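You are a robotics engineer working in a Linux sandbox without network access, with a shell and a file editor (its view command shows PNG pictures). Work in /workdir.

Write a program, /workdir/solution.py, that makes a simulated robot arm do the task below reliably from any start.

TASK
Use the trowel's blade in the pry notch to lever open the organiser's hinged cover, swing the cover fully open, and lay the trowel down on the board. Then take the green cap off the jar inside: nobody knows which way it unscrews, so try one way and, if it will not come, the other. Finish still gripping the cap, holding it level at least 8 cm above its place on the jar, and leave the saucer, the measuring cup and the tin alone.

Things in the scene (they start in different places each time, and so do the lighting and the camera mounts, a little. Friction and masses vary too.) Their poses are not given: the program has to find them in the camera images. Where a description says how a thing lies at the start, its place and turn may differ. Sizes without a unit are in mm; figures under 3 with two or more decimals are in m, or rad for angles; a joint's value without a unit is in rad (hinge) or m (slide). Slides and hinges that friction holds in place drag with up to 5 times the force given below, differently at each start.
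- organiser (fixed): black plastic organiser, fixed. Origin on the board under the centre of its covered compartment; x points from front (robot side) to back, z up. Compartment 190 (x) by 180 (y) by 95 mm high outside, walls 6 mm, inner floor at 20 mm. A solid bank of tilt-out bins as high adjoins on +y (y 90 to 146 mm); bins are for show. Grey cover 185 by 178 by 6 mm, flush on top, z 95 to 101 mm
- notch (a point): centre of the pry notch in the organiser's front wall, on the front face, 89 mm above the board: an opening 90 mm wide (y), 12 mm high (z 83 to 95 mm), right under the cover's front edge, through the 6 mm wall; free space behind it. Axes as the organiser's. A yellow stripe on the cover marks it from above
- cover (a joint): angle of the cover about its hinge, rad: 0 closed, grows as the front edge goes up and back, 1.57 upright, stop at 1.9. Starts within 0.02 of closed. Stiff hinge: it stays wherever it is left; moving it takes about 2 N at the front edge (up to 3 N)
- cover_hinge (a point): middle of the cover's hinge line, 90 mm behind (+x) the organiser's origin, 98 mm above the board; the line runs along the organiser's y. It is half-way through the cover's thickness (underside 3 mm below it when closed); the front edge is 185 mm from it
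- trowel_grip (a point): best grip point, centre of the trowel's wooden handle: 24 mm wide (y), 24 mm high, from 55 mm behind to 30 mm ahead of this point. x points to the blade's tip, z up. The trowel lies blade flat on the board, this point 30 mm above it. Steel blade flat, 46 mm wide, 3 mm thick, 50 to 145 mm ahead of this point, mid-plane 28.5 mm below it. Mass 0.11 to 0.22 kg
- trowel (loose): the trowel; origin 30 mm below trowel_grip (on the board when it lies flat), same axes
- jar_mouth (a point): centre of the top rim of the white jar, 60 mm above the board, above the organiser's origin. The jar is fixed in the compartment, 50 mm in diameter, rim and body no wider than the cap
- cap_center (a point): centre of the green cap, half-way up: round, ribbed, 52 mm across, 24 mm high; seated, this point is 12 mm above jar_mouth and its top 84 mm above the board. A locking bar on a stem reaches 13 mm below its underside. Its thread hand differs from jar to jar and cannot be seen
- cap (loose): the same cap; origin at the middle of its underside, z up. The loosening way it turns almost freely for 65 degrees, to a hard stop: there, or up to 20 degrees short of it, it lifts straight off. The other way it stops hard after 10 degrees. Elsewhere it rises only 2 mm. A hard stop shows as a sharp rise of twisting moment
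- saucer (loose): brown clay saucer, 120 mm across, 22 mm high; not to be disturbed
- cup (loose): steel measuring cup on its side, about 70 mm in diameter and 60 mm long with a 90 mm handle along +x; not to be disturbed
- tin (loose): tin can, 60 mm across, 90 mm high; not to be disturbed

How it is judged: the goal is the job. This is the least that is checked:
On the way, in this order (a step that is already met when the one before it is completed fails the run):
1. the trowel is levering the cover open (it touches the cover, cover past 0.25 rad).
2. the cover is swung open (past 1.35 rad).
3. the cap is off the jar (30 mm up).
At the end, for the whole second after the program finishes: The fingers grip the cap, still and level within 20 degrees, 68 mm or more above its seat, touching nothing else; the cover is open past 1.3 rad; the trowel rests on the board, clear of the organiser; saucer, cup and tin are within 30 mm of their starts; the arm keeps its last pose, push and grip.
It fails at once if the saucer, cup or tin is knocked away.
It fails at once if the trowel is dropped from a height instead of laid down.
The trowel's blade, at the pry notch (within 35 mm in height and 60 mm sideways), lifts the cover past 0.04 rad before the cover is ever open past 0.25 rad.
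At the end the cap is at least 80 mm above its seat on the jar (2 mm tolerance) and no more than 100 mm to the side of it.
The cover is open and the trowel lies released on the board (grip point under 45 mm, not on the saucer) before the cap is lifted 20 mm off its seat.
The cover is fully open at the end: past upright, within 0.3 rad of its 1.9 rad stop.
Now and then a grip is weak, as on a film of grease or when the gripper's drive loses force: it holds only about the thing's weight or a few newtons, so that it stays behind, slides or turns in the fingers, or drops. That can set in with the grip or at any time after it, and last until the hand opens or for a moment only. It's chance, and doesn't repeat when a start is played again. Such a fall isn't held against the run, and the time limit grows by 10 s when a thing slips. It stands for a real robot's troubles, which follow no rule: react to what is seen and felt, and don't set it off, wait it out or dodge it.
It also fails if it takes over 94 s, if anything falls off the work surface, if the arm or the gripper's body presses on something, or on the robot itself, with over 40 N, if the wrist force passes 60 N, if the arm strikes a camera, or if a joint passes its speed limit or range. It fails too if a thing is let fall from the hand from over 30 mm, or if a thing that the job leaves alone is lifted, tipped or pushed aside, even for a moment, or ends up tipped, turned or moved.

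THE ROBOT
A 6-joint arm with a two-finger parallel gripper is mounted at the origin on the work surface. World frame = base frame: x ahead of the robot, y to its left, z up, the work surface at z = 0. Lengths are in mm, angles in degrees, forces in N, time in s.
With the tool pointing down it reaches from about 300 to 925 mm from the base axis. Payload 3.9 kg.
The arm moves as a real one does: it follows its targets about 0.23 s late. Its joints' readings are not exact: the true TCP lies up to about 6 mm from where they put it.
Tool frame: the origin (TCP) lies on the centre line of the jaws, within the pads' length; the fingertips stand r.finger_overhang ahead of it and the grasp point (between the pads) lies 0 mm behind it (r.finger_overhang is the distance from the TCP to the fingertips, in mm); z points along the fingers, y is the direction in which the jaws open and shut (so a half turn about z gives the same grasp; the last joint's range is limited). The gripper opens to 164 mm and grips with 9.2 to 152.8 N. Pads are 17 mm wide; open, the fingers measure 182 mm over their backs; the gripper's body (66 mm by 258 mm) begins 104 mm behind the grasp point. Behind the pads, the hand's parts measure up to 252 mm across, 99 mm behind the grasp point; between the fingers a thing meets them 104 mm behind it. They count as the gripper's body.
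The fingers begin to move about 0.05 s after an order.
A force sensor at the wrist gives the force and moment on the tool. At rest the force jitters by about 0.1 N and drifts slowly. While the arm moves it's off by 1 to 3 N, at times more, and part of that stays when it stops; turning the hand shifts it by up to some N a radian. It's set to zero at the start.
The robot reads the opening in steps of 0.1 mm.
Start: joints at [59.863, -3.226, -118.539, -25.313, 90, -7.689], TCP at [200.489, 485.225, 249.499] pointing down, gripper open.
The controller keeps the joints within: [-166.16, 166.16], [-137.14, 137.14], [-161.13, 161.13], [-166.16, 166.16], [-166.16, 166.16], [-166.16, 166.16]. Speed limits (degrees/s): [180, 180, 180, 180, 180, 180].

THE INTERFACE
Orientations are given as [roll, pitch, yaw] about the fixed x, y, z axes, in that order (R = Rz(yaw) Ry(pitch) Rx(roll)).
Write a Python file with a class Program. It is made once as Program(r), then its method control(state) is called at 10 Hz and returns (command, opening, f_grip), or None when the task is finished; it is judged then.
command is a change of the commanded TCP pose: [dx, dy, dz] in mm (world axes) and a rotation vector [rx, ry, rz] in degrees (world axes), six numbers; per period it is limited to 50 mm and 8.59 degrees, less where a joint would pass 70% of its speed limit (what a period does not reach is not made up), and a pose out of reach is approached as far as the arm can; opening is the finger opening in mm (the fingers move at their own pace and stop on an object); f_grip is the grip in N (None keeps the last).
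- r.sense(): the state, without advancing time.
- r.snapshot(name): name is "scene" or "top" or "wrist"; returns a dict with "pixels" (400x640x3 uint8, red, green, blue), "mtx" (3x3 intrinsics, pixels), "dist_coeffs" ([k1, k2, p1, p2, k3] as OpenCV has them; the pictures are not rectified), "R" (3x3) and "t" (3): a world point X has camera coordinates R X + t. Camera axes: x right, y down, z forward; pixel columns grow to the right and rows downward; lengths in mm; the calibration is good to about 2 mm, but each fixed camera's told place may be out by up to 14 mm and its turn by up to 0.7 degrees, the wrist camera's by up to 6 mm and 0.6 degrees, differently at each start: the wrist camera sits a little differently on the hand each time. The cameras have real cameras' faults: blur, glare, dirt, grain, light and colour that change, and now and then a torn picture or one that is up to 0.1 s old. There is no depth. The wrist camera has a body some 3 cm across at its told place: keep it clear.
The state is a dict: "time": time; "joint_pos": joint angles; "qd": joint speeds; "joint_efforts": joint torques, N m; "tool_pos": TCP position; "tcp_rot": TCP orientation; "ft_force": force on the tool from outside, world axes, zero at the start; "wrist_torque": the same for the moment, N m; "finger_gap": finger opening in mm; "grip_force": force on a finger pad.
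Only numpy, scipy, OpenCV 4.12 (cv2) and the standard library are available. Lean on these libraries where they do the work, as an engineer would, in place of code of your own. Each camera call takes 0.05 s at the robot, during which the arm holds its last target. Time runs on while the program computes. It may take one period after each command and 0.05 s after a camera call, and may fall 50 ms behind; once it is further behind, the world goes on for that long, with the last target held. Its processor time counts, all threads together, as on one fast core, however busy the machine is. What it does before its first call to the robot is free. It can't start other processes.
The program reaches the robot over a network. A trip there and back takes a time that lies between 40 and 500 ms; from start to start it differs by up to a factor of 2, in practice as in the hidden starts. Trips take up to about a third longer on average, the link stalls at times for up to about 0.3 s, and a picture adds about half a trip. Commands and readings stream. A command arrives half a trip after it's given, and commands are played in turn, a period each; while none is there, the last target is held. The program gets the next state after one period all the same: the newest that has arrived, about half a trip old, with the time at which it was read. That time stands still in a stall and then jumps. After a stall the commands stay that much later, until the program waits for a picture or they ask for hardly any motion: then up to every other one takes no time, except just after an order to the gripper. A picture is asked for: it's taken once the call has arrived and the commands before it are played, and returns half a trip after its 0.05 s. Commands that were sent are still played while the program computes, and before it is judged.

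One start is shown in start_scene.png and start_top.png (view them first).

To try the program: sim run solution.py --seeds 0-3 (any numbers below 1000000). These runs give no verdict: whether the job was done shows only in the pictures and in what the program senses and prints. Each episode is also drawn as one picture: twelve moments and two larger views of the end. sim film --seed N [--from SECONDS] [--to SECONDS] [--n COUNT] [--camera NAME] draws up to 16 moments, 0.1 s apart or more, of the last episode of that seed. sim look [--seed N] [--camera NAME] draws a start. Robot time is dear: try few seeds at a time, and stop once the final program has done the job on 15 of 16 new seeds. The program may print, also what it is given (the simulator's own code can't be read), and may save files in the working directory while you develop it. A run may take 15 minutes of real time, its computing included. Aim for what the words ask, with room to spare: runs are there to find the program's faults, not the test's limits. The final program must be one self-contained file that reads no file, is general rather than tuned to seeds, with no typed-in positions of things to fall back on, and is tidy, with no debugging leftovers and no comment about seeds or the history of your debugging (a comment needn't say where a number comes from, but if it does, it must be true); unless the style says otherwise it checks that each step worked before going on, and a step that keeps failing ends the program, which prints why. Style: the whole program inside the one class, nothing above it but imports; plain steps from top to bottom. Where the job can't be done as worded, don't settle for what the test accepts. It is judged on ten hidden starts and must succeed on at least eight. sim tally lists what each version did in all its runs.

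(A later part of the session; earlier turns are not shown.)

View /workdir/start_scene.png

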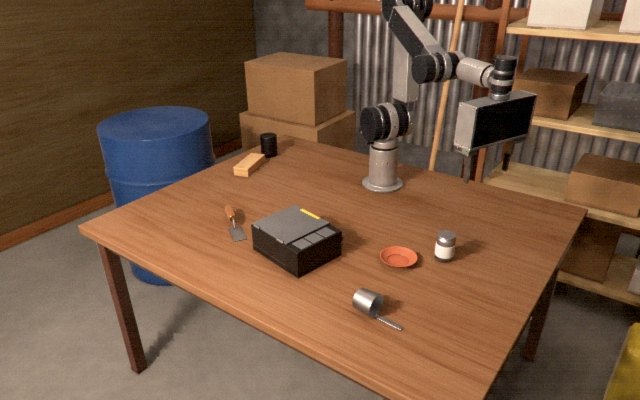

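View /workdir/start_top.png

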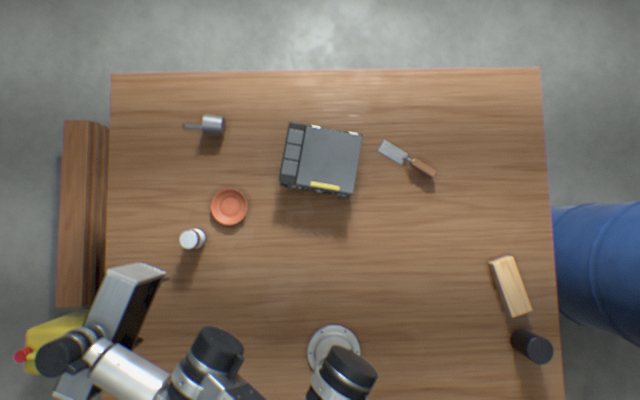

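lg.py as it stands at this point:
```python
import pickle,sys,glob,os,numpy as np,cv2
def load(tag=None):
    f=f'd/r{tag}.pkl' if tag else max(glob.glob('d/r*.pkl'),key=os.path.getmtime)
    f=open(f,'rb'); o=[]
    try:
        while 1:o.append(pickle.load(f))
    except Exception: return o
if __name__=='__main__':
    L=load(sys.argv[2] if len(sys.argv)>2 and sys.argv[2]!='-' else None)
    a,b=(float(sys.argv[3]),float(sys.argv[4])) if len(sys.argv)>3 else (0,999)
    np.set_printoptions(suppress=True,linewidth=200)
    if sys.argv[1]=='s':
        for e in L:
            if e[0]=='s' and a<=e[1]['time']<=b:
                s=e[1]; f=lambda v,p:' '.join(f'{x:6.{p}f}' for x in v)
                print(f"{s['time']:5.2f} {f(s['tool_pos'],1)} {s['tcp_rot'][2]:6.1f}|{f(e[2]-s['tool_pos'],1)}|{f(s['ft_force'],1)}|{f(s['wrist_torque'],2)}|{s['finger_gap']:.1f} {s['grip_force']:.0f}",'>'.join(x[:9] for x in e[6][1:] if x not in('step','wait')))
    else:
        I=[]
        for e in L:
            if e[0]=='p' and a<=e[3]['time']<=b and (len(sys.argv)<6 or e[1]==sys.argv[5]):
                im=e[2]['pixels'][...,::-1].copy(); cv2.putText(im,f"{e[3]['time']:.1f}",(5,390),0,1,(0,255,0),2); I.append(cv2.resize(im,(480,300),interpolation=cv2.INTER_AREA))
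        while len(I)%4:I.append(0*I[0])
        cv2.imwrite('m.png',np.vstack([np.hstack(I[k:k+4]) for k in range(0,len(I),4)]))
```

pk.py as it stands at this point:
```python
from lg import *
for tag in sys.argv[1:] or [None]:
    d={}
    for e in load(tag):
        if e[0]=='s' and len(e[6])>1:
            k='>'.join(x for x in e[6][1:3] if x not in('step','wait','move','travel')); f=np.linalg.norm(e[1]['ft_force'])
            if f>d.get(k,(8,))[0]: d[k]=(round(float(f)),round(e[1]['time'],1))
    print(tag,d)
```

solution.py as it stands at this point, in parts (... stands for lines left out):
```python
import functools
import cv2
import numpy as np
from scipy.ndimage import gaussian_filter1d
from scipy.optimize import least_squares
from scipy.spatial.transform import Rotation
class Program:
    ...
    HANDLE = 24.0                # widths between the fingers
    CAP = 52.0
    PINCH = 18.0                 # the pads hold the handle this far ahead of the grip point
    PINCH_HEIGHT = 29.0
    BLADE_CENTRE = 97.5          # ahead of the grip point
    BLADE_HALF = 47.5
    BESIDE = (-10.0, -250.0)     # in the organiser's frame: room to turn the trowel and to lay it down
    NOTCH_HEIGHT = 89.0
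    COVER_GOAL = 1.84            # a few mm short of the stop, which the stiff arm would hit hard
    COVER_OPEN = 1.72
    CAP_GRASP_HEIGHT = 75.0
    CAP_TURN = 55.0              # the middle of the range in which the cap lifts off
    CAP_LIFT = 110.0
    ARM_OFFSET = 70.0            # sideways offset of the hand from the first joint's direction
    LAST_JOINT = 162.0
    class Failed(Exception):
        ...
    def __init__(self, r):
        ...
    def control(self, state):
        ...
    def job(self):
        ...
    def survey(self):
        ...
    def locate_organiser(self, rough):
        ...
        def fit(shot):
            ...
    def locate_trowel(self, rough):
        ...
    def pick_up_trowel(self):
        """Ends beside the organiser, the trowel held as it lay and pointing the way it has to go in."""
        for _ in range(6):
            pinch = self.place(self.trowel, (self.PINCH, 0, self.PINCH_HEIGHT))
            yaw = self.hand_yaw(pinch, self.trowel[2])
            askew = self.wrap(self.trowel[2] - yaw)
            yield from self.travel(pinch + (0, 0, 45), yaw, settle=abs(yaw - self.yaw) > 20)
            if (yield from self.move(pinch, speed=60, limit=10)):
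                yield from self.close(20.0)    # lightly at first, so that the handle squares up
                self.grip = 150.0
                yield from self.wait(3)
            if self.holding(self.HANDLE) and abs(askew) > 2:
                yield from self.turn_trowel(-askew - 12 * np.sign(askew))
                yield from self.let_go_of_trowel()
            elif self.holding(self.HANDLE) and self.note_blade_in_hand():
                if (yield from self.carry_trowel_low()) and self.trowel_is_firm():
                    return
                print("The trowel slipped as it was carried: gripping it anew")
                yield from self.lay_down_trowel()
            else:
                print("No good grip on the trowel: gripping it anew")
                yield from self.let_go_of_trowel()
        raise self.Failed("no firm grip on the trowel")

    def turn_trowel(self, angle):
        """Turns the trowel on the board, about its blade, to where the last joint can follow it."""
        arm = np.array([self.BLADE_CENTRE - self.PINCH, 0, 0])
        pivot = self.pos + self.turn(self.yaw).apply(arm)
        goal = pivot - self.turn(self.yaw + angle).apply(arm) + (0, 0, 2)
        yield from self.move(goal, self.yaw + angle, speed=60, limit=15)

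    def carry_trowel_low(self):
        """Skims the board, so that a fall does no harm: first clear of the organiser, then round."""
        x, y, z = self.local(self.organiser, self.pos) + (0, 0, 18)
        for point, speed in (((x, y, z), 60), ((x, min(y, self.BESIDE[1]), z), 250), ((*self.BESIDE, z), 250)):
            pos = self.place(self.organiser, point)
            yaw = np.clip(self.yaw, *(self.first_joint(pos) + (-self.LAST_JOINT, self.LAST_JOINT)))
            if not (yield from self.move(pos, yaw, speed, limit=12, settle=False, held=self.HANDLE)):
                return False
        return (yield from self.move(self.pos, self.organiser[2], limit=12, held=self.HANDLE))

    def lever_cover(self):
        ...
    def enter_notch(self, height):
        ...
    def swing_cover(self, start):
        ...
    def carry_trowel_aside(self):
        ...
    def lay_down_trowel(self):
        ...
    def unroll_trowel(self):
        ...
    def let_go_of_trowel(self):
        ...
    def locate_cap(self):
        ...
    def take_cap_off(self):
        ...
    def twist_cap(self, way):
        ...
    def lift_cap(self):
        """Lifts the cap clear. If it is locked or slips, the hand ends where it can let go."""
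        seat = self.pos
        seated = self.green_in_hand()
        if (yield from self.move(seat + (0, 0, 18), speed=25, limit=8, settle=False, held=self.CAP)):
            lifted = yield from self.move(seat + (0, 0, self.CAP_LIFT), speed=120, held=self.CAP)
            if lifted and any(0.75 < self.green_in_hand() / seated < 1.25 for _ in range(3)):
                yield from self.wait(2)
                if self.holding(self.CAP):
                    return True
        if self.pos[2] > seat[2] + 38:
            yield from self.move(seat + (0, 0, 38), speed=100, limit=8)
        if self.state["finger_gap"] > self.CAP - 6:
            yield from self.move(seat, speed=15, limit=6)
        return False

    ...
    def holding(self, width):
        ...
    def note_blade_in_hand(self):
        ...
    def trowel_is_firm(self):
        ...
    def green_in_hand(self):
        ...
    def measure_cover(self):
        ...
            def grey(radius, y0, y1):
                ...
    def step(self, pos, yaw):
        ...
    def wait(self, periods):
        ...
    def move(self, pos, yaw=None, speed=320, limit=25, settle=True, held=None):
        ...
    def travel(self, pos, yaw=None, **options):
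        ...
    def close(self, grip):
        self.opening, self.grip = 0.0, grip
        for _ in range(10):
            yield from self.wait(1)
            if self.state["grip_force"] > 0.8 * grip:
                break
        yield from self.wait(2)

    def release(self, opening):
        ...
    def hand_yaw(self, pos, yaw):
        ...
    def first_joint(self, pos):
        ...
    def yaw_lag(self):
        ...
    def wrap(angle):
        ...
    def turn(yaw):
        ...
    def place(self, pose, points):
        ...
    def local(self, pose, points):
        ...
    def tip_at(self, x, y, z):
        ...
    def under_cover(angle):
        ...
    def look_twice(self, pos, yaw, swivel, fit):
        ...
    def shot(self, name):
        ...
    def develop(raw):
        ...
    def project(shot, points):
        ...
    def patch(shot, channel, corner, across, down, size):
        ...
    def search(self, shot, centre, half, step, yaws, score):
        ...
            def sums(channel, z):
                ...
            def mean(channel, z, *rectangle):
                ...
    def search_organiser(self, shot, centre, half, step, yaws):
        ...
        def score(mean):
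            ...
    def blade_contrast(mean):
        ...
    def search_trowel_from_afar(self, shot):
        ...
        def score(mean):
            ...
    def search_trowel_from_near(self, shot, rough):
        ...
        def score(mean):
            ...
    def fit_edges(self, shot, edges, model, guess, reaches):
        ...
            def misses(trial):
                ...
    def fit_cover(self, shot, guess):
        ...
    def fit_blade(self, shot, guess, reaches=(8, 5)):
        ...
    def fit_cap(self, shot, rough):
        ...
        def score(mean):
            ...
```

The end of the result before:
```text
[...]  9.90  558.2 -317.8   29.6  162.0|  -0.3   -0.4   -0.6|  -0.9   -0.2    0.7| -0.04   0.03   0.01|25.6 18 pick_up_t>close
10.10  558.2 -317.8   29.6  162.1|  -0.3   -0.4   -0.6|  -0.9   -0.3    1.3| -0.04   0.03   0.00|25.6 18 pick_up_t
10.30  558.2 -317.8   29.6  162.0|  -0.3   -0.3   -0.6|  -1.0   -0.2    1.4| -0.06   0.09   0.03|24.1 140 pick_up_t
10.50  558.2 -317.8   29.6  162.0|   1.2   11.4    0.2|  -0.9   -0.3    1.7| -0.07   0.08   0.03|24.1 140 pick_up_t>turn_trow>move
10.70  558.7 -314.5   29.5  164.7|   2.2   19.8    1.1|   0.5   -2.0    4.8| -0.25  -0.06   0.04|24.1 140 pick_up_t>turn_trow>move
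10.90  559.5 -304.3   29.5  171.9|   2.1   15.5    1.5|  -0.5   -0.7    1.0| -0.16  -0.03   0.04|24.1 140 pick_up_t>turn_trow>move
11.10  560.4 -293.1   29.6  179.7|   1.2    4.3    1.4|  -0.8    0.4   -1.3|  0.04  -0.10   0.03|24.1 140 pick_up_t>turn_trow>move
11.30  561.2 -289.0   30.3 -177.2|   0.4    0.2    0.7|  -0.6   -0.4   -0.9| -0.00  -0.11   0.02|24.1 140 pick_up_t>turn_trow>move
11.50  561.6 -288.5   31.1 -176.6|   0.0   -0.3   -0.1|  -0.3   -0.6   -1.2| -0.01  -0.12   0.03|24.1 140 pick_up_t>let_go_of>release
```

```bash
cd /workdir; python3 - <<'E'
s=open('solution.py').read()
def rep(a,b):
    global s
    assert s.count(a)==1,a
    s=s.replace(a,b)
def block(a,b,new):
    global s
    i=s.index(a); j=s.index(b,i); s=s[:i]+new+s[j:]
block("            if (yield from self.move(pinch, speed=60","    def carry_trowel_low",'''            if not (yield from self.move(pinch, speed=60, limit=10)):
                print("The fingers do not get down to the trowel's handle")
                yield from self.let_go_of_trowel()
            elif abs(askew) > 2:
                yield from self.turn_trowel(-askew - 12 * np.sign(askew))
                yield from self.let_go_of_trowel()
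            elif not ((yield from self.grip_handle()) and self.note_blade_in_hand()):
                yield from self.let_go_of_trowel()
            elif (yield from self.carry_trowel_low()) and self.trowel_is_firm():
                return
            else:
                print("The trowel slipped as it was carried: gripping it anew")
                yield from self.lay_down_trowel()
        raise self.Failed("no firm grip on the trowel")

    def turn_trowel(self, angle):
        """Turns the trowel on the board, about its blade, to where the last joint can follow it."""
        yield from self.close(20.0)
        arm = np.array([self.BLADE_CENTRE - self.PINCH, 0, 0])
        pivot = self.pos + self.turn(self.yaw).apply(arm)
        goal = pivot - self.turn(self.yaw + angle).apply(arm) + (0, 0, 2)
        yield from self.move(goal, self.yaw + angle, speed=60, limit=15)

    def grip_handle(self):
        """Closes lightly, so that the handle squares up, then hard, so that it can take the cover's drag."""
        for _ in range(3):
            yield from self.close(20.0)
            yield from self.close(150.0)
            if self.holding(self.HANDLE):
                return True
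            print("No good grip on the trowel: gripping it anew")
            yield from self.release(54.0)
        return False

''')
rep('''        for _ in range(10):
            yield from self.wait(1)
            if self.state["grip_force"] > 0.8 * grip:
                break
        yield from self.wait(2)
''','''        for _ in range(10):
            yield from self.wait(1)
            if self.state["grip_force"] > 1:
                break
        yield from self.wait(2)
''')
open('solution.py','w').write(s)
E
cat solution.py tail.py > dev.py; sim run dev.py --seeds 100-103 | grep -v fit_blade
```

```text
seed 100: ran (48.06 s, 0.21 s of it while the program computed)
  peaks (forces smoothed over 0.04 s; joint_speed as a share of its limit): {'wrist_N': 7.32, 'joint_speed': 0.38}
  printed:
    tag 40195766
      4.7 look_twice [645.68 -97.15 -12.99] [-3.81 -0.88] 1.0
     30.9 measure_cover 1.9
     34.4 look_twice [645.71 -96.8 ] [-1.02  0.53] 1.0
     38.8 green_in_hand 0.44
    The cap does not come: gripping it anew
     44.0 green_in_hand 0.42
     46.4 green_in_hand 0.4
    Done: the cover is open, the trowel is down and the cap is off
seed 101: ran (47.63 s, 0.22 s of it while the program computed)
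  peaks (forces smoothed over 0.04 s; joint_speed as a share of its limit): {'wrist_N': 5.38, 'joint_speed': 0.4}
  printed:
    tag 40152773
      4.9 look_twice [ 616.25 -135.24    3.6 ] [-4.79 -1.4 ] 0.9772727272727273
     31.4 measure_cover 1.88
     34.9 look_twice [ 615.01 -136.45] [0.17 0.47] 1.0
    The cap does not come: gripping it anew
     43.6 green_in_hand 0.42
     45.9 green_in_hand 0.42
    Done: the cover is open, the trowel is down and the cap is off
seed 102: ran (49.09 s, 0.17 s of it while the program computed)
  peaks (forces smoothed over 0.04 s; joint_speed as a share of its limit): {'wrist_N': 10.2, 'joint_speed': 0.4}
  printed:
    tag 40158164
      4.5 look_twice [527.82 -82.93  -5.03] [ 1.49 -0.97] 0.9772727272727273
     32.9 measure_cover 1.88
     36.3 look_twice [526.86 -83.05] [ 1.28 -0.06] 1.0
    The cap does not come: gripping it anew
     45.0 green_in_hand 0.31
     47.4 green_in_hand 0.32
    Done: the cover is open, the trowel is down and the cap is off
seed 103: ran (55.73 s, 0.17 s of it while the program computed)
  peaks (forces smoothed over 0.04 s; joint_speed as a share of its limit): {'wrist_N': 6.64, 'joint_speed': 0.43}
  printed:
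    tag 40181380
      4.8 look_twice [ 604.8  -144.54   10.57] [-4.35 -2.64] 1.0
     14.2 weak? 84.3 23.4 ['pick_up_trowel', 'carry_trowel_low']
    The trowel slipped as it was carried: gripping it anew
     43.8 measure_cover 1.86
     47.3 look_twice [ 604.2  -143.99] [ 0.65 -0.78] 1.0
     49.6 weak? 4.9 51.2 ['take_cap_off', 'twist_cap']
     51.7 green_in_hand 0.44
     54.0 green_in_hand 0.4
    Done: the cover is open, the trowel is down and the cap is off
seed 100 drawn, picture: /workdir/pics/film_17_100.png
seed 101 drawn, picture: /workdir/pics/film_17_101.png
seed 102 drawn, picture: /workdir/pics/film_17_102.png
seed 103 drawn, picture: /workdir/pics/film_17_103.png
4 run
```

```bash
cd /workdir; python3 lg.py s 40195766 36 41.5 | cut -c1-140; echo; python3 lg.py s 40181380 13.8 17 | cut -c1-140| awk 'NR%2'; python3 lg.py s 40181380 49 52 | cut -c1-140| awk 'NR%2'
```

View /workdir/pics/film_17_103.png

```text
36.08  646.0  -96.5   75.9  -40.5|  -0.3   -0.3   -0.9|  -0.4    0.6    0.3| -0.04  -0.01  -0.01|77.8 0 take_cap_>close
36.17  646.0  -96.4   75.7  -40.5|  -0.3   -0.4   -0.7|  -0.5    0.4    0.3| -0.02  -0.01  -0.01|67.7 0 take_cap_>close
36.27  646.0  -96.4   75.6  -40.5|  -0.3   -0.4   -0.6|  -0.5   -0.3    0.2| -0.09   0.00  -0.01|53.4 0 take_cap_>close
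36.37  646.0  -96.5   75.6  -40.5|  -0.3   -0.3   -0.6|  -0.7   -0.4    0.8| -0.23   0.09   0.01|51.4 15 take_cap_>close
36.48  646.0  -96.5   75.7  -40.5|  -0.3   -0.3   -0.7|  -0.8   -0.3    1.3| -0.24   0.13   0.01|51.4 15 take_cap_>close
36.57  646.0  -96.5   75.6  -40.5|  -0.3   -0.3   -0.6|  -1.0   -0.4    1.6| -0.24   0.15   0.00|51.4 15 take_cap_>twist_cap
36.67  646.0  -96.5   75.6  -40.5|  -0.3   -0.3   -0.6|  -1.0   -0.5    1.9| -0.23   0.16   0.01|51.4 15 take_cap_>twist_cap
36.77  646.0  -96.5   75.6  -40.3|  -0.3   -0.3   -0.6|  -0.3   -0.5    1.6| -0.23  -0.01  -0.01|51.4 15 take_cap_>twist_cap
36.88  646.0  -96.4   75.6  -39.0|  -0.3   -0.4   -0.6|  -0.2    0.2    1.5| -0.09  -0.10  -0.03|51.4 15 take_cap_>twist_cap
36.98  646.0  -96.4   75.6  -37.4|  -0.3   -0.4   -0.6|  -0.4    0.2    1.9| -0.02  -0.11  -0.01|51.4 15 take_cap_>twist_cap
37.08  646.0  -96.4   75.6  -35.6|  -0.3   -0.4   -0.6|  -0.0    0.5    1.8| -0.01  -0.10  -0.02|51.4 15 take_cap_>twist_cap
37.17  646.0  -96.4   75.6  -33.7|  -0.3   -0.4   -0.6|  -0.2    0.7    2.2| -0.03  -0.11  -0.00|51.4 15 take_cap_>twist_cap
37.27  646.0  -96.4   75.6  -31.9|  -0.3   -0.4   -0.6|  -0.5    0.5    1.5| -0.02  -0.09  -0.01|51.4 15 take_cap_>twist_cap
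37.37  646.0  -96.5   75.6  -29.9|  -0.3   -0.3   -0.6|  -0.8    0.6    1.7| -0.02  -0.08  -0.02|51.4 15 take_cap_>twist_cap
37.48  646.0  -96.4   75.6  -27.3|  -0.3   -0.4   -0.6|  -0.6    0.6    1.9| -0.01  -0.09  -0.01|51.4 15 take_cap_>twist_cap
37.57  646.0  -96.5   75.6  -24.5|  -0.3   -0.3   -0.6|  -0.0   -0.2    1.9| -0.01  -0.07  -0.01|51.4 15 take_cap_>twist_cap
37.67  646.0  -96.5   75.6  -20.9|  -0.3   -0.3   -0.6|  -0.2    0.9    2.1| -0.03  -0.05  -0.01|51.4 15 take_cap_>twist_cap
37.77  646.0  -96.4   75.6  -17.6|  -0.3   -0.4   -0.6|  -0.0    0.7    2.1| -0.01  -0.02  -0.01|51.4 15 take_cap_>twist_cap
37.87  646.0  -96.4   75.6  -13.9|  -0.3   -0.4   -0.6|  -0.7    0.3    1.9| -0.05   0.00  -0.02|51.4 15 take_cap_>twist_cap
37.98  646.0  -96.5   75.6   -9.9|  -0.3   -0.3   -0.6|  -1.1    0.5    2.3| -0.10   0.06  -0.01|51.4 15 take_cap_>twist_cap
38.08  646.0  -96.5   75.6   -6.2|  -0.3   -0.3   -0.6|  -1.1    0.5    2.1| -0.12   0.06  -0.02|51.4 15 take_cap_>twist_cap
38.17  646.0  -96.5   75.6   -2.6|  -0.3   -0.3   -0.6|  -1.0   -0.0    2.9| -0.14   0.08  -0.01|51.4 15 take_cap_>twist_cap
38.27  646.0  -96.4   75.6    0.8|  -0.3   -0.4   -0.6|  -1.0    0.6    2.7| -0.15   0.09  -0.00|51.4 15 take_cap_>twist_cap
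38.38  646.0  -96.5   75.6    4.8|  -0.3   -0.3   -0.6|  -1.8    0.5    3.4| -0.18   0.09  -0.02|51.4 15 take_cap_>twist_cap
38.42  646.0  -96.5   75.6    6.7|  -0.3   -0.3   -0.6|  -1.7    0.8    2.9| -0.16   0.10  -0.01|51.4 15 take_cap_>twist_cap
38.58  646.1  -96.5   75.6   11.6|  -0.3   -0.3   -0.6|  -0.8   -0.1    3.5| -0.18   0.08  -0.00|51.4 15 take_cap_>twist_cap
38.67  646.1  -96.4   75.6   13.2|  -0.4   -0.4   -0.6|  -0.9    0.3    3.7| -0.18   0.07  -0.03|51.4 15 take_cap_>twist_cap
38.77  646.1  -96.4   75.6   13.9|  -0.4   -0.4    1.6|  -0.6    0.3    4.0| -0.18   0.09  -0.02|51.4 15 take_cap_>lift_cap>move
39.08  646.0  -96.5   75.6   14.5|  -0.3   -0.4    3.9|  -0.8   -0.1    3.8| -0.21   0.08  -0.03|51.4 15 take_cap_>lift_cap>move
39.17  646.0  -96.5   75.6   14.5|  -0.3   -0.3    6.1|   0.8   -0.4    3.8| -0.27  -0.29  -0.00|51.4 15 take_cap_>lift_cap>move
39.27  645.2  -96.3   75.9   14.5|   0.0    0.0   -2.0|   4.2   -3.2   -2.3| -1.09  -1.26  -0.02|51.4 15 take_cap_>lift_cap>move
39.38  645.1  -96.4   77.6   14.5|   0.2    0.2   -3.7|   3.1   -3.2   -1.4| -1.06  -1.13  -0.02|51.4 15 take_cap_>lift_cap>move
39.48  645.1  -96.5   78.4   14.5|   0.1    0.2   -4.5|   1.0   -2.2    0.1| -0.75  -0.66  -0.01|51.4 15 take_cap_>lift_cap>move
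39.57  645.6  -96.3   77.5   14.5|  -0.4    0.0   -3.6|   0.5   -0.4   -0.1| -0.25  -0.26  -0.00|51.4 15 take_cap_>lift_cap>move
39.67  645.7  -96.2   76.1   14.5|  -0.4   -0.1   -2.2|   0.4   -1.0    0.1| -0.41  -0.41  -0.01|51.4 15 take_cap_>lift_cap>move
39.77  645.9  -96.2   75.6   14.5|  -0.2   -0.6   -0.6|  -1.8    0.2    5.8| -0.18   0.23  -0.02|51.4 15 take_cap_>lift_cap>move
39.88  646.1  -96.1   75.6   14.5|  -0.4   -0.7   -0.6|  -2.1    0.4    7.5| -0.14   0.30  -0.02|51.4 15 take_cap_>release
39.98  646.2  -96.1   75.6   14.5|  -0.4   -0.7   -0.6|  -0.8    0.2    5.1| -0.11   0.05  -0.01|51.6 4 take_cap_>release
40.08  645.7  -95.8   75.1   14.5|   0.0   -1.0   -0.1|  -0.7    0.4   -0.0| -0.01  -0.02   0.01|61.7 0 take_cap_>release
40.17  645.4  -95.7   74.9   14.5|   0.3   -1.1    0.1|  -0.6    0.4   -0.1| -0.01  -0.01  -0.01|73.9 0 take_cap_>travel>move
40.27  645.2  -95.7   74.7   14.5|   0.5   -1.1    0.3|  -0.5    0.3   -0.1| -0.02  -0.02  -0.00|77.6 0 take_cap_>travel>move
40.37  645.3  -95.7   74.7   14.2|   0.4   -1.1    0.3|  -0.2    0.3   -0.0| -0.01  -0.01   0.01|77.9 0 take_cap_>travel>move
40.48  645.5  -95.8   75.0   12.4|   0.2   -1.0    0.0|  -0.6    0.0    0.4| -0.00  -0.03   0.00|78.0 0 take_cap_>travel>move
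40.55  645.5  -95.8   75.0   10.0|   0.2   -1.0    0.0|  -0.4    0.4    0.2| -0.02  -0.01   0.01|78.0 0 take_cap_>travel>move
40.55  645.5  -95.8   75.0   10.0|   0.2   -1.0    0.0|  -0.4    0.4    0.2| -0.02  -0.01   0.01|78.0 0 take_cap_>travel>move
40.77  645.6  -95.8   75.0   -0.9|   0.1   -1.0    0.0|   0.0   -0.1    0.4| -0.02  -0.04  -0.02|78.0 0 take_cap_>travel>move
40.87  645.6  -95.8   75.0   -5.2|   0.2   -1.0    0.0|   0.4    1.2    0.2| -0.02  -0.03  -0.00|78.0 0 take_cap_>travel>move
40.97  645.6  -95.8   75.0  -10.6|   0.1   -1.0    0.0|   0.2    1.1   -0.6| -0.02  -0.03   0.01|78.0 0 take_cap_>travel>move
41.08  645.6  -95.7   75.0  -17.3|   0.2   -1.1    0.0|  -0.8   -1.0    0.3|  0.00  -0.01  -0.00|78.0 0 take_cap_>travel>move
41.17  645.6  -95.8   75.0  -23.8|   0.1   -1.0    0.0|  -0.8    0.6    0.1| -0.01  -0.01  -0.01|78.0 0 take_cap_>travel>move
41.27  645.6  -95.8   75.0  -30.0|   0.1   -1.0    0.0|   0.1    1.4   -0.1| -0.02  -0.03  -0.02|78.0 0 take_cap_>travel>move
41.38  645.6  -95.8   75.0  -34.9|   0.1   -1.0   -0.0|   0.0    0.3    0.2| -0.02  -0.02  -0.02|78.0 0 take_cap_>travel>move
41.48  645.6  -95.8   75.0  -37.9|   0.1   -1.0   -0.0|  -0.8   -0.5    0.6| -0.03  -0.01  -0.01|78.0 0 take_cap_>travel>move

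13.82  565.6 -422.9   47.8 -160.1|  68.4   28.0   -0.8|  -0.8   -0.4   -2.6| -0.01  -0.02   0.02|23.2 150 pick_up_t>carry_tro>move
14.03  604.6 -407.1   47.8 -160.0|  36.2   15.0   -0.8|  -1.3    0.6   -3.4|  0.04  -0.17   0.00|23.2 150 pick_up_t>carry_tro>move
14.22  631.8 -395.6   47.7 -159.7|   0.0    0.0    0.0|   0.0    1.8   -2.4|  0.10  -0.17   0.02|23.4 84 pick_up_t>carry_tro>move
14.43  638.6 -392.7   47.7 -156.5|  -6.8   -2.9    0.1|  -0.4   -0.3   -0.9| -0.08  -0.02   0.01|23.2 150 pick_up_t>carry_tro>move
14.62  634.2 -394.2   47.7 -158.6|  -2.5   -1.4    0.0|  -0.2   -0.4   -1.2| -0.05  -0.02   0.01|23.2 150 pick_up_t>carry_tro>move
15.24  632.0 -395.2   48.3 -159.7|  -0.2   -0.3   -0.5|  -0.8    0.2   -1.5| -0.06   0.00   0.02|23.9 15 pick_up_t>lay_down_>unroll_tr
15.44  632.0 -395.2   48.3 -159.7|   1.1    0.1   -4.4|  -0.6    0.3   -1.7| -0.01  -0.01   0.00|23.9 15 pick_up_t>lay_down_>unroll_tr
15.64  632.4 -395.5   47.9 -159.7|   1.9    0.9   -7.7|  -0.7    0.6   -0.5| -0.07  -0.01   0.01|23.9 15 pick_up_t>lay_down_>unroll_tr
15.84  632.8 -395.0   43.7 -159.8|   2.4    0.7   -7.0|  -0.1    0.2    0.2| -0.17   0.07   0.04|23.9 15 pick_up_t>lay_down_>unroll_tr
16.04  634.1 -394.5   40.0 -159.7|   2.0    0.5   -6.5|  -0.6   -0.3    0.1| -0.18   0.25   0.01|23.9 15 pick_up_t>lay_down_>unroll_tr
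16.24  635.3 -394.0   36.7 -159.7|   1.5    0.3   -6.2|  -0.9    0.2    0.1| -0.14   0.26   0.01|23.9 15 pick_up_t>lay_down_>unroll_tr
16.44  636.2 -393.7   33.6 -159.7|   0.9    0.1   -4.5|  -1.0   -0.0    0.5| -0.15   0.27   0.01|23.9 15 pick_up_t>lay_down_>unroll_tr
16.64  637.2 -393.7   31.4 -159.7|  -0.2    0.1   -2.3|  -1.7    0.9    5.7|  0.11   0.54  -0.02|23.9 15 pick_up_t>lay_down_>unroll_tr
16.84  637.8 -393.6   30.7 -159.7|  -0.8   -0.0   -1.6|  -1.1    1.5    6.3|  0.28   0.35  -0.03|23.9 15 pick_up_t>lay_down_>let_go_of>relea
49.00  604.5 -143.6   75.9  -16.9|  -0.3   -0.3   -0.9|  -0.6   -0.1   -0.5| -0.01  -0.00  -0.02|78.0 0 take_cap_>close
49.20  604.5 -143.6   75.7  -16.9|  -0.3   -0.4   -0.7|  -0.5   -0.1   -0.5| -0.00  -0.00  -0.02|55.8 0 take_cap_>close
49.40  604.5 -143.6   75.6  -16.9|  -0.3   -0.3   -0.6|  -0.6   -1.1    0.4| -0.28   0.05  -0.01|51.6 15 take_cap_>close
49.60  604.5 -143.6   75.5  -16.9|  -0.3   -0.4   -0.5|  -0.6   -0.1   -0.3| -0.01  -0.00  -0.02|51.2 5 take_cap_>twist_cap
49.78  604.4 -143.6   75.4  -15.9|  -0.2   -0.4   -0.4|  -0.4   -0.4   -0.7| -0.00  -0.06  -0.03|51.4 4 take_cap_>twist_cap
50.00  604.4 -143.6   75.5  -12.6|  -0.2   -0.3   -0.5|   0.3   -0.0   -0.6|  0.00  -0.04  -0.01|51.4 4 take_cap_>twist_cap
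50.20  604.4 -143.6   75.5  -10.2|  -0.2   -0.4   -0.5|  -0.3   -0.3   -0.6| -0.02  -0.05  -0.01|51.2 15 take_cap_>twist_cap
50.40  604.5 -143.6   75.5   -6.7|  -0.3   -0.4   -0.5|   0.1   -0.1   -0.6| -0.01  -0.02  -0.01|51.2 15 take_cap_>twist_cap
50.60  604.4 -143.6   75.5   -1.7|  -0.2   -0.4   -0.5|  -0.3    0.3   -1.2|  0.00  -0.03  -0.01|51.2 15 take_cap_>twist_cap
50.80  604.4 -143.6   75.5    5.1|  -0.2   -0.4   -0.5|  -0.5    0.4   -1.0| -0.01  -0.01   0.00|51.2 15 take_cap_>twist_cap
51.00  604.4 -143.6   75.4   12.4|  -0.2   -0.4   -0.4|   0.1    0.1   -0.7| -0.01  -0.01  -0.01|51.2 15 take_cap_>twist_cap
51.20  604.4 -143.6   75.5   19.8|  -0.2   -0.4   -0.5|  -0.5   -0.4   -0.8| -0.01  -0.01  -0.01|51.2 15 take_cap_>twist_cap
51.40  604.4 -143.6   75.5   27.2|  -0.2   -0.4   -0.5|  -0.2    0.2   -1.2| -0.02  -0.02  -0.00|51.2 15 take_cap_>twist_cap
51.60  604.4 -143.6   75.5   34.3|  -0.2   -0.4   -0.5|   0.3    0.5   -0.9|  0.01  -0.03   0.01|51.2 15 take_cap_>twist_cap
51.95  604.4 -143.6   75.5   37.9|  -0.2   -0.4    4.0|   0.1    0.1   -1.1| -0.02  -0.01   0.01|51.2 15 take_cap_>lift_cap>move
```

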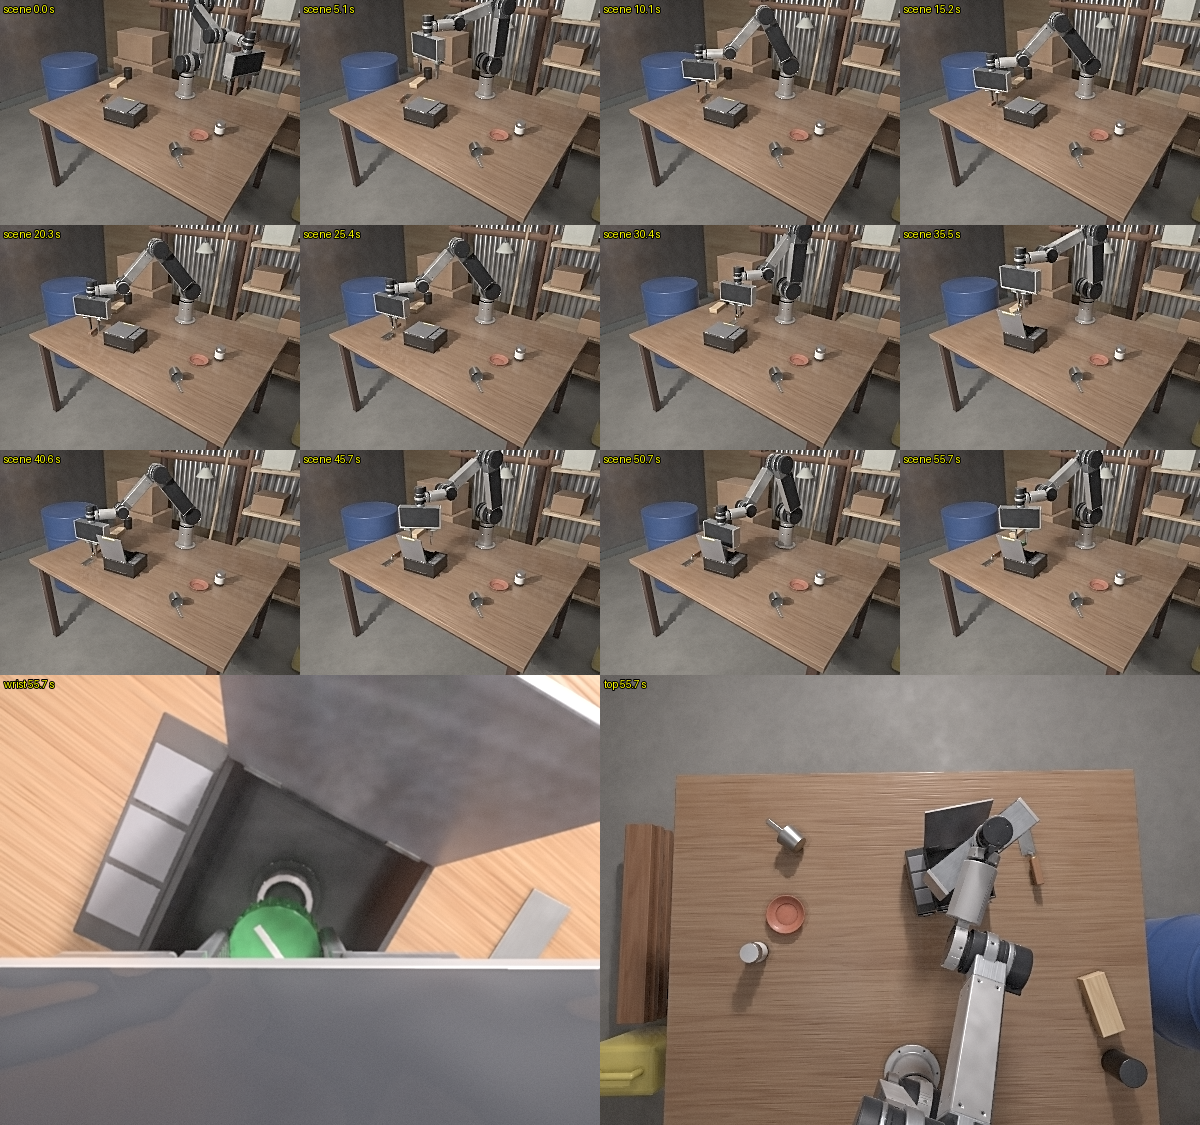

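```bash
cd /workdir; sed -i 's/speed=25, limit=8, settle=False, held=self.CAP/speed=25, limit=14, settle=False, held=self.CAP/' solution.py
cat > inj2.py <<'E'


_Log = Program
class Program(_Log):
    """Test wrapper: hides the trowel once, fakes a low pad force high in the lift, then lets the cap go low down."""
    _stage = 0; _k = 0; _first = True
    def locate_trowel(self, rough):
        if self._first: rough = None; self._first = False
        return super().locate_trowel(rough)
    def control(self, state):
        w = self._where(); z = state['tool_pos'][2]
        if self._stage == 0 and 'lift_cap' in w and z > 140: self._stage = 1; self._p('FAKE WEAK')
        if self._stage == 1:
            state = dict(state, grip_force=min(3, state['grip_force']))
            if self.opening > 0: self._stage = 2
        if self._stage == 2 and 'lift_cap' in w and z > 89: self._stage = 3; self._p('DROP')
        out = super().control(state)
        if self._stage == 3 and out is not None:
            self._k += 1
            if self._k > 3: self._stage = 4
            return out[0], 55.0, out[2]
        return out
E
cat solution.py tail.py inj2.py > dev.py; sim run dev.py --seeds 104 | grep -v fit_blade; python3 pk.py; python3 lg.py p - 40 99 wrist
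```

View /workdir/m.png

```text
seed 104: ran (68.9 s, 0.44 s of it while the program computed)
  peaks (forces smoothed over 0.04 s; joint_speed as a share of its limit): {'wrist_N': 19.04, 'joint_speed': 0.4}
  printed:
    tag 24120669
      4.4 look_twice [643.45  42.62 -10.11] [-3.25 -0.33] 1.0
     36.9 measure_cover 1.88
     40.3 look_twice [642.74  41.95] [-0.51  0.59] 1.0
     44.8 green_in_hand 0.41
     46.5 FAKE WEAK
     46.6 weak? 3 51.6 ['take_cap_off', 'lift_cap']
    The cap does not come: gripping it anew
     55.3 green_in_hand 0.39
     56.3 DROP
     56.6 weak? 0.3 54.4 ['take_cap_off', 'lift_cap']
    The cap slipped as it was lifted
     60.8 look_twice [619.56  23.6 ] [  4.37 -10.21] 0.0
     64.0 look_twice [619.58  23.23] [ 4.03 -9.79] 0.0
     67.4 look_twice [619.48  22.95] [ 4.31 -9.6 ] 0.0
    Giving up: the cap is not seen on the jar
seed 104 drawn, picture: /workdir/pics/film_18_104.png
1 run
None {'take_cap_off>release': (19, 57.1)}
```

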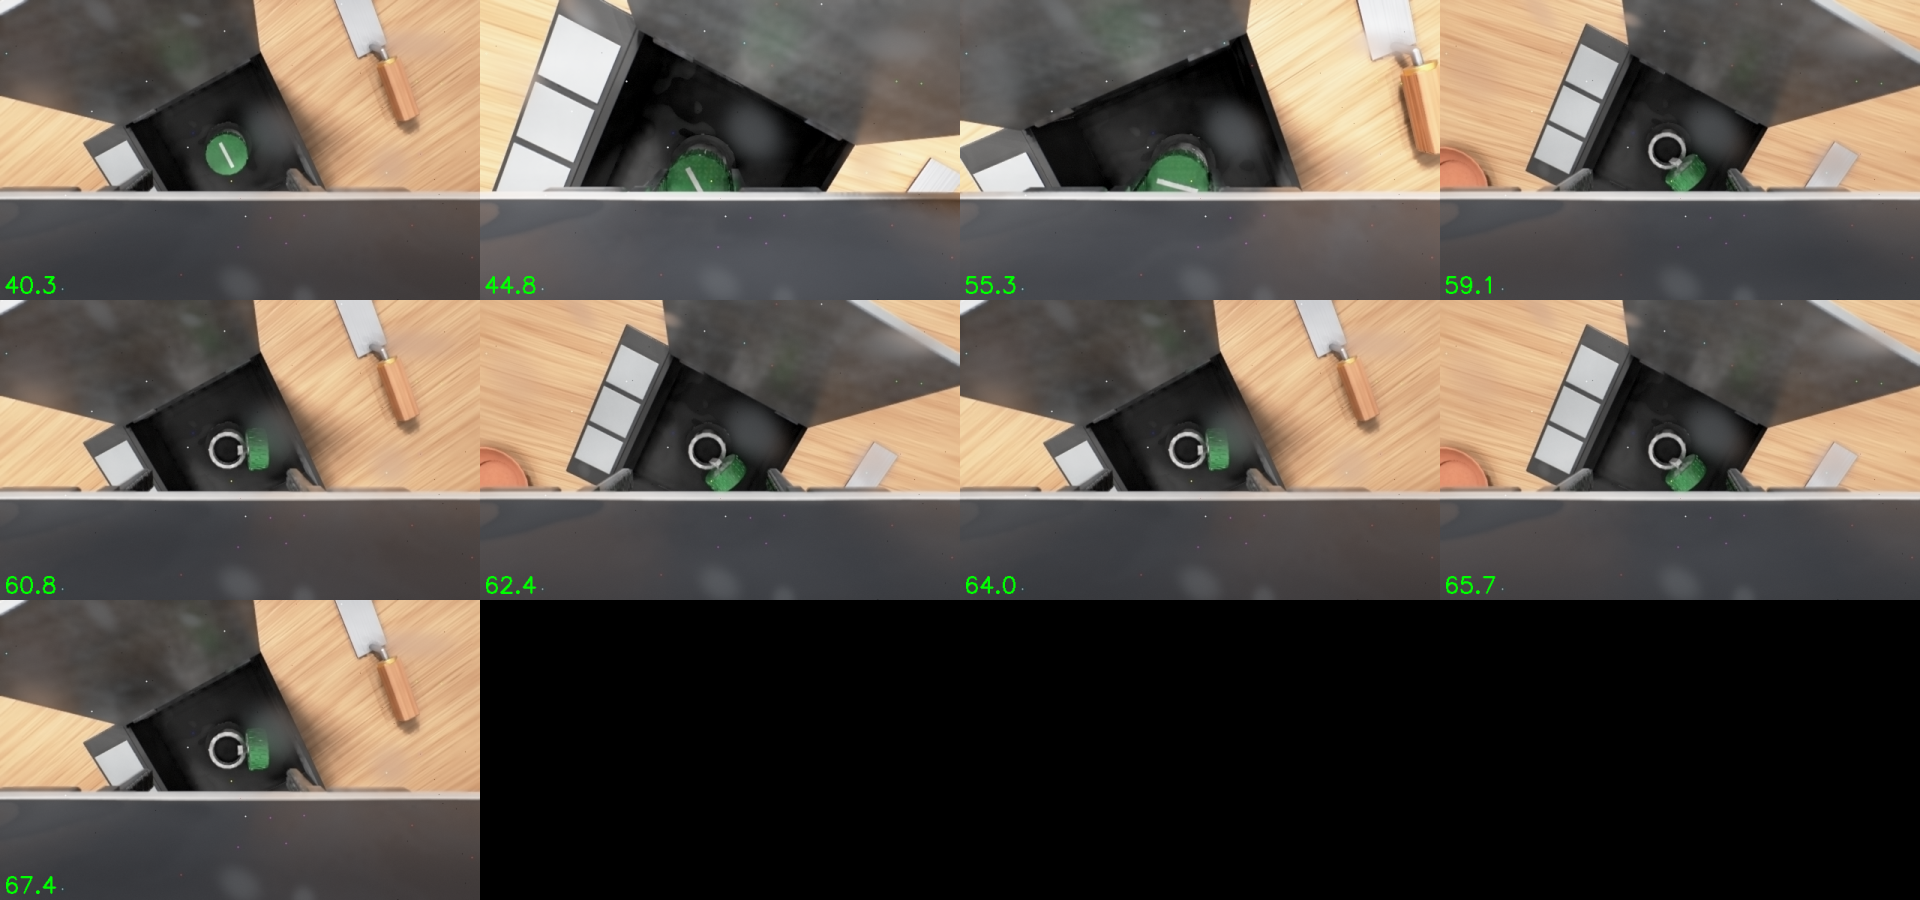

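```bash
cd /workdir; python3 lg.py s - 53.5 58 | cut -c1-140; sim film --seed 104 --from 56.2 --to 57.7 --n 16 --camera wrist
```

View /workdir/pics/part_4_104.png

```text
53.52  642.9   42.3   75.5  -37.6|  -0.2   -0.3   -0.5|  -0.2   -0.1    0.4| -0.03  -0.02   0.01|51.4 15 take_cap_>twist_cap
53.62  643.0   42.3   75.5  -37.6|  -0.2   -0.3   -0.5|  -0.2    0.0    0.3| -0.02  -0.02   0.01|51.4 15 take_cap_>twist_cap
53.72  643.0   42.3   75.5  -37.3|  -0.2   -0.3   -0.5|  -0.1   -0.0    0.1| -0.01  -0.05   0.01|51.4 15 take_cap_>twist_cap
53.82  643.0   42.3   75.5  -36.1|  -0.2   -0.3   -0.5|  -0.2   -0.2    0.2| -0.03  -0.05  -0.00|51.4 15 take_cap_>twist_cap
53.92  643.0   42.3   75.5  -34.5|  -0.2   -0.3   -0.5|   0.2   -0.3    0.3| -0.02  -0.05  -0.00|51.4 15 take_cap_>twist_cap
54.02  643.0   42.3   75.5  -32.7|  -0.2   -0.3   -0.5|   0.3   -0.2    0.5| -0.03  -0.04  -0.01|51.4 15 take_cap_>twist_cap
54.12  643.0   42.3   75.5  -30.8|  -0.2   -0.3   -0.5|  -0.4   -0.3    0.3| -0.03  -0.03  -0.00|51.4 15 take_cap_>twist_cap
54.22  643.0   42.3   75.5  -28.8|  -0.2   -0.4   -0.5|  -0.8    0.1   -0.3| -0.04  -0.05  -0.01|51.4 15 take_cap_>twist_cap
54.32  643.1   42.3   75.5  -26.8|  -0.3   -0.3   -0.5|   1.8   -1.2    0.3| -0.25  -0.51  -0.02|51.4 15 take_cap_>twist_cap
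54.42  643.0   42.2   75.5  -24.6|  -0.3   -0.2   -0.5|   0.4   -0.3    1.1| -0.12  -0.03  -0.65|51.4 15 take_cap_>twist_cap
54.52  643.0   42.3   75.5  -21.5|  -0.3   -0.3   -0.5|  -1.5    0.7    1.4|  0.28   0.39  -0.74|51.2 15 take_cap_>twist_cap
54.62  643.0   42.2   75.5  -18.1|  -0.3   -0.3   -0.5|  -0.9   -0.1    1.3|  0.05   0.13  -0.75|51.4 15 take_cap_>twist_cap
54.72  643.1   42.3   75.5  -16.4|  -0.3   -0.3   -0.5|   1.2   -0.1   -0.4|  0.00  -0.45  -0.81|51.5 15 take_cap_>twist_cap
54.82  643.0   42.3   75.5  -18.5|  -0.3   -0.3   -0.5|   0.1    0.0    0.3| -0.06  -0.14  -0.09|51.5 15 take_cap_>twist_cap
54.92  643.1   42.2   75.5  -23.2|  -0.3   -0.3   -0.5|  -1.2   -0.2    0.7|  0.05   0.04   0.01|51.5 15 take_cap_>twist_cap
55.02  643.1   42.2   75.5  -27.8|  -0.3   -0.3   -0.5|  -0.4    0.2    1.5|  0.06   0.04  -0.01|51.5 15 take_cap_>twist_cap
55.12  643.1   42.2   75.5  -30.4|  -0.3   -0.3   -0.5|  -0.1    0.6    1.5|  0.06   0.05  -0.00|51.5 15 take_cap_>twist_cap
55.22  643.0   42.2   75.5  -31.6|  -0.3   -0.3   -0.5|  -1.0    0.1    1.5|  0.06   0.06   0.01|51.5 15 take_cap_>twist_cap
55.32  643.0   42.2   75.5  -32.2|  -0.3   -0.3    1.7|  -0.9   -0.2    1.4|  0.06   0.04   0.03|51.5 15 take_cap_>lift_cap>move
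55.63  643.0   42.2   75.5  -32.6|  -0.3   -0.3    4.0|  -0.7   -0.3    1.4|  0.07   0.06   0.01|51.5 15 take_cap_>lift_cap>move
55.73  643.0   42.2   75.5  -32.6|  -0.3   -0.3    6.3|   0.4   -0.4    2.7|  0.09  -0.23   0.01|51.5 15 take_cap_>lift_cap>move
55.83  642.2   42.3   75.7  -32.6|   0.5   -0.3    8.3|  -0.4   -0.5   -0.5| -0.02  -0.03   0.01|51.5 15 take_cap_>lift_cap>move
55.93  641.8   42.3   77.1  -32.6|   0.9   -0.3    9.1|  -0.5   -0.3   -0.3| -0.03  -0.03   0.01|51.5 15 take_cap_>lift_cap>move
56.03  642.3   42.2   79.7  -32.6|   0.5   -0.3    8.8|  -0.2   -0.6   -0.3| -0.02  -0.02   0.00|51.5 15 take_cap_>lift_cap>move
56.13  642.6   42.3   82.3  -32.6|   0.1   -0.3    8.4|  -0.0    0.1   -0.3| -0.00  -0.04   0.00|51.5 15 take_cap_>lift_cap>move
56.23  642.8   42.2   84.8  -32.6|  -0.1   -0.3    8.2|   0.2   -0.3   -0.2| -0.02  -0.02   0.01|51.5 15 take_cap_>lift_cap>move
56.33  642.9   42.2   87.1  -32.6|  -0.1   -0.3    9.7|  -0.6   -0.3   -0.7| -0.02  -0.02   0.01|51.5 15 take_cap_>lift_cap>move
56.43  642.9   42.2   89.4  -32.6|  -0.2   -0.3   15.1|  -0.6    0.0   -0.6| -0.01  -0.02  -0.00|51.5 15 take_cap_>lift_cap>move
56.53  642.9   42.2   91.9  -32.6|  -0.2   -0.3   24.1|  -0.0    0.2   -0.6| -0.01  -0.02  -0.01|51.5 15 take_cap_>lift_cap>move
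56.63  642.9   42.3   95.4  -32.6|   0.0    0.0   -2.0|   0.3   -0.4   -0.4| -0.08   0.06   0.01|54.4 0 take_cap_>lift_cap>move
56.73  642.9   42.2  101.2  -32.6|  -0.0    0.0   -7.8|  -0.2   -0.4   -0.3| -0.02  -0.03   0.01|55.0 0 take_cap_>lift_cap>move
56.83  643.8   42.2  106.8  -32.6|  -0.9    0.1  -13.4|   0.8   -0.4    4.0| -0.02  -0.12   0.01|55.0 0 take_cap_>lift_cap>move
56.93  644.5   42.2  103.4  -32.6|  -1.5    0.1  -10.0|   0.2    0.9    0.6| -0.01  -0.05  -0.00|55.0 0 take_cap_>lift_cap>move
57.03  643.7   42.2   98.3  -32.6|  -0.8    0.1   -4.9|  -0.4    0.5    0.2| -0.01   0.00  -0.00|46.9 0 take_cap_>lift_cap>move
57.13  645.0   42.3   97.6  -32.6|  -2.1   -0.0   -4.2|  -4.7   -3.6   18.3| -1.16   1.16  -0.02|33.1 10 take_cap_>release
57.23  645.9   43.1   97.7  -32.6|  -3.0   -0.8   -4.4|   1.9    4.8   15.0|  1.41  -0.63   0.00|18.1 8 take_cap_>release
57.33  646.1   42.4   97.7  -32.6|  -3.1   -0.1   -4.3|  -2.5   -1.6   17.8| -0.33   0.58   0.01|24.8 9 take_cap_>release
57.43  646.4   42.7   97.7  -32.6|  -3.5   -0.5   -4.4|   0.9    1.2   17.4|  0.09  -0.12   0.01|39.1 8 take_cap_>release
57.53  645.9   42.3   97.2  -32.6|  -3.0   -0.0   -3.8|  -0.4   -1.9    8.4| -0.56   0.19   0.01|53.9 4 take_cap_>release
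57.63  644.3   42.3   95.2  -32.6|  -1.4   -0.1   -1.9|  -0.6   -0.4   -0.0| -0.01   0.02  -0.00|68.8 0 take_cap_>release
57.73  643.6   42.4   94.3  -32.6|  -0.6   -0.1    3.7|   0.1   -0.2    0.1| -0.01  -0.01   0.02|76.8 0 take_cap_>locate_ca>_lt>look_twic>tr
57.83  643.4   42.5   94.0  -32.6|  -0.4   -0.2   13.1|  -0.2   -0.6    0.0| -0.08   0.01   0.01|77.9 0 take_cap_>locate_ca>_lt>look_twic>tr
57.93  642.9   42.5   93.8  -32.4|   0.2   -0.2   27.2|  -0.5   -1.4   -0.6| -0.19   0.02   0.00|86.2 0 take_cap_>locate_ca>_lt>look_twic>tr
picture: /workdir/pics/part_4_104.png
```

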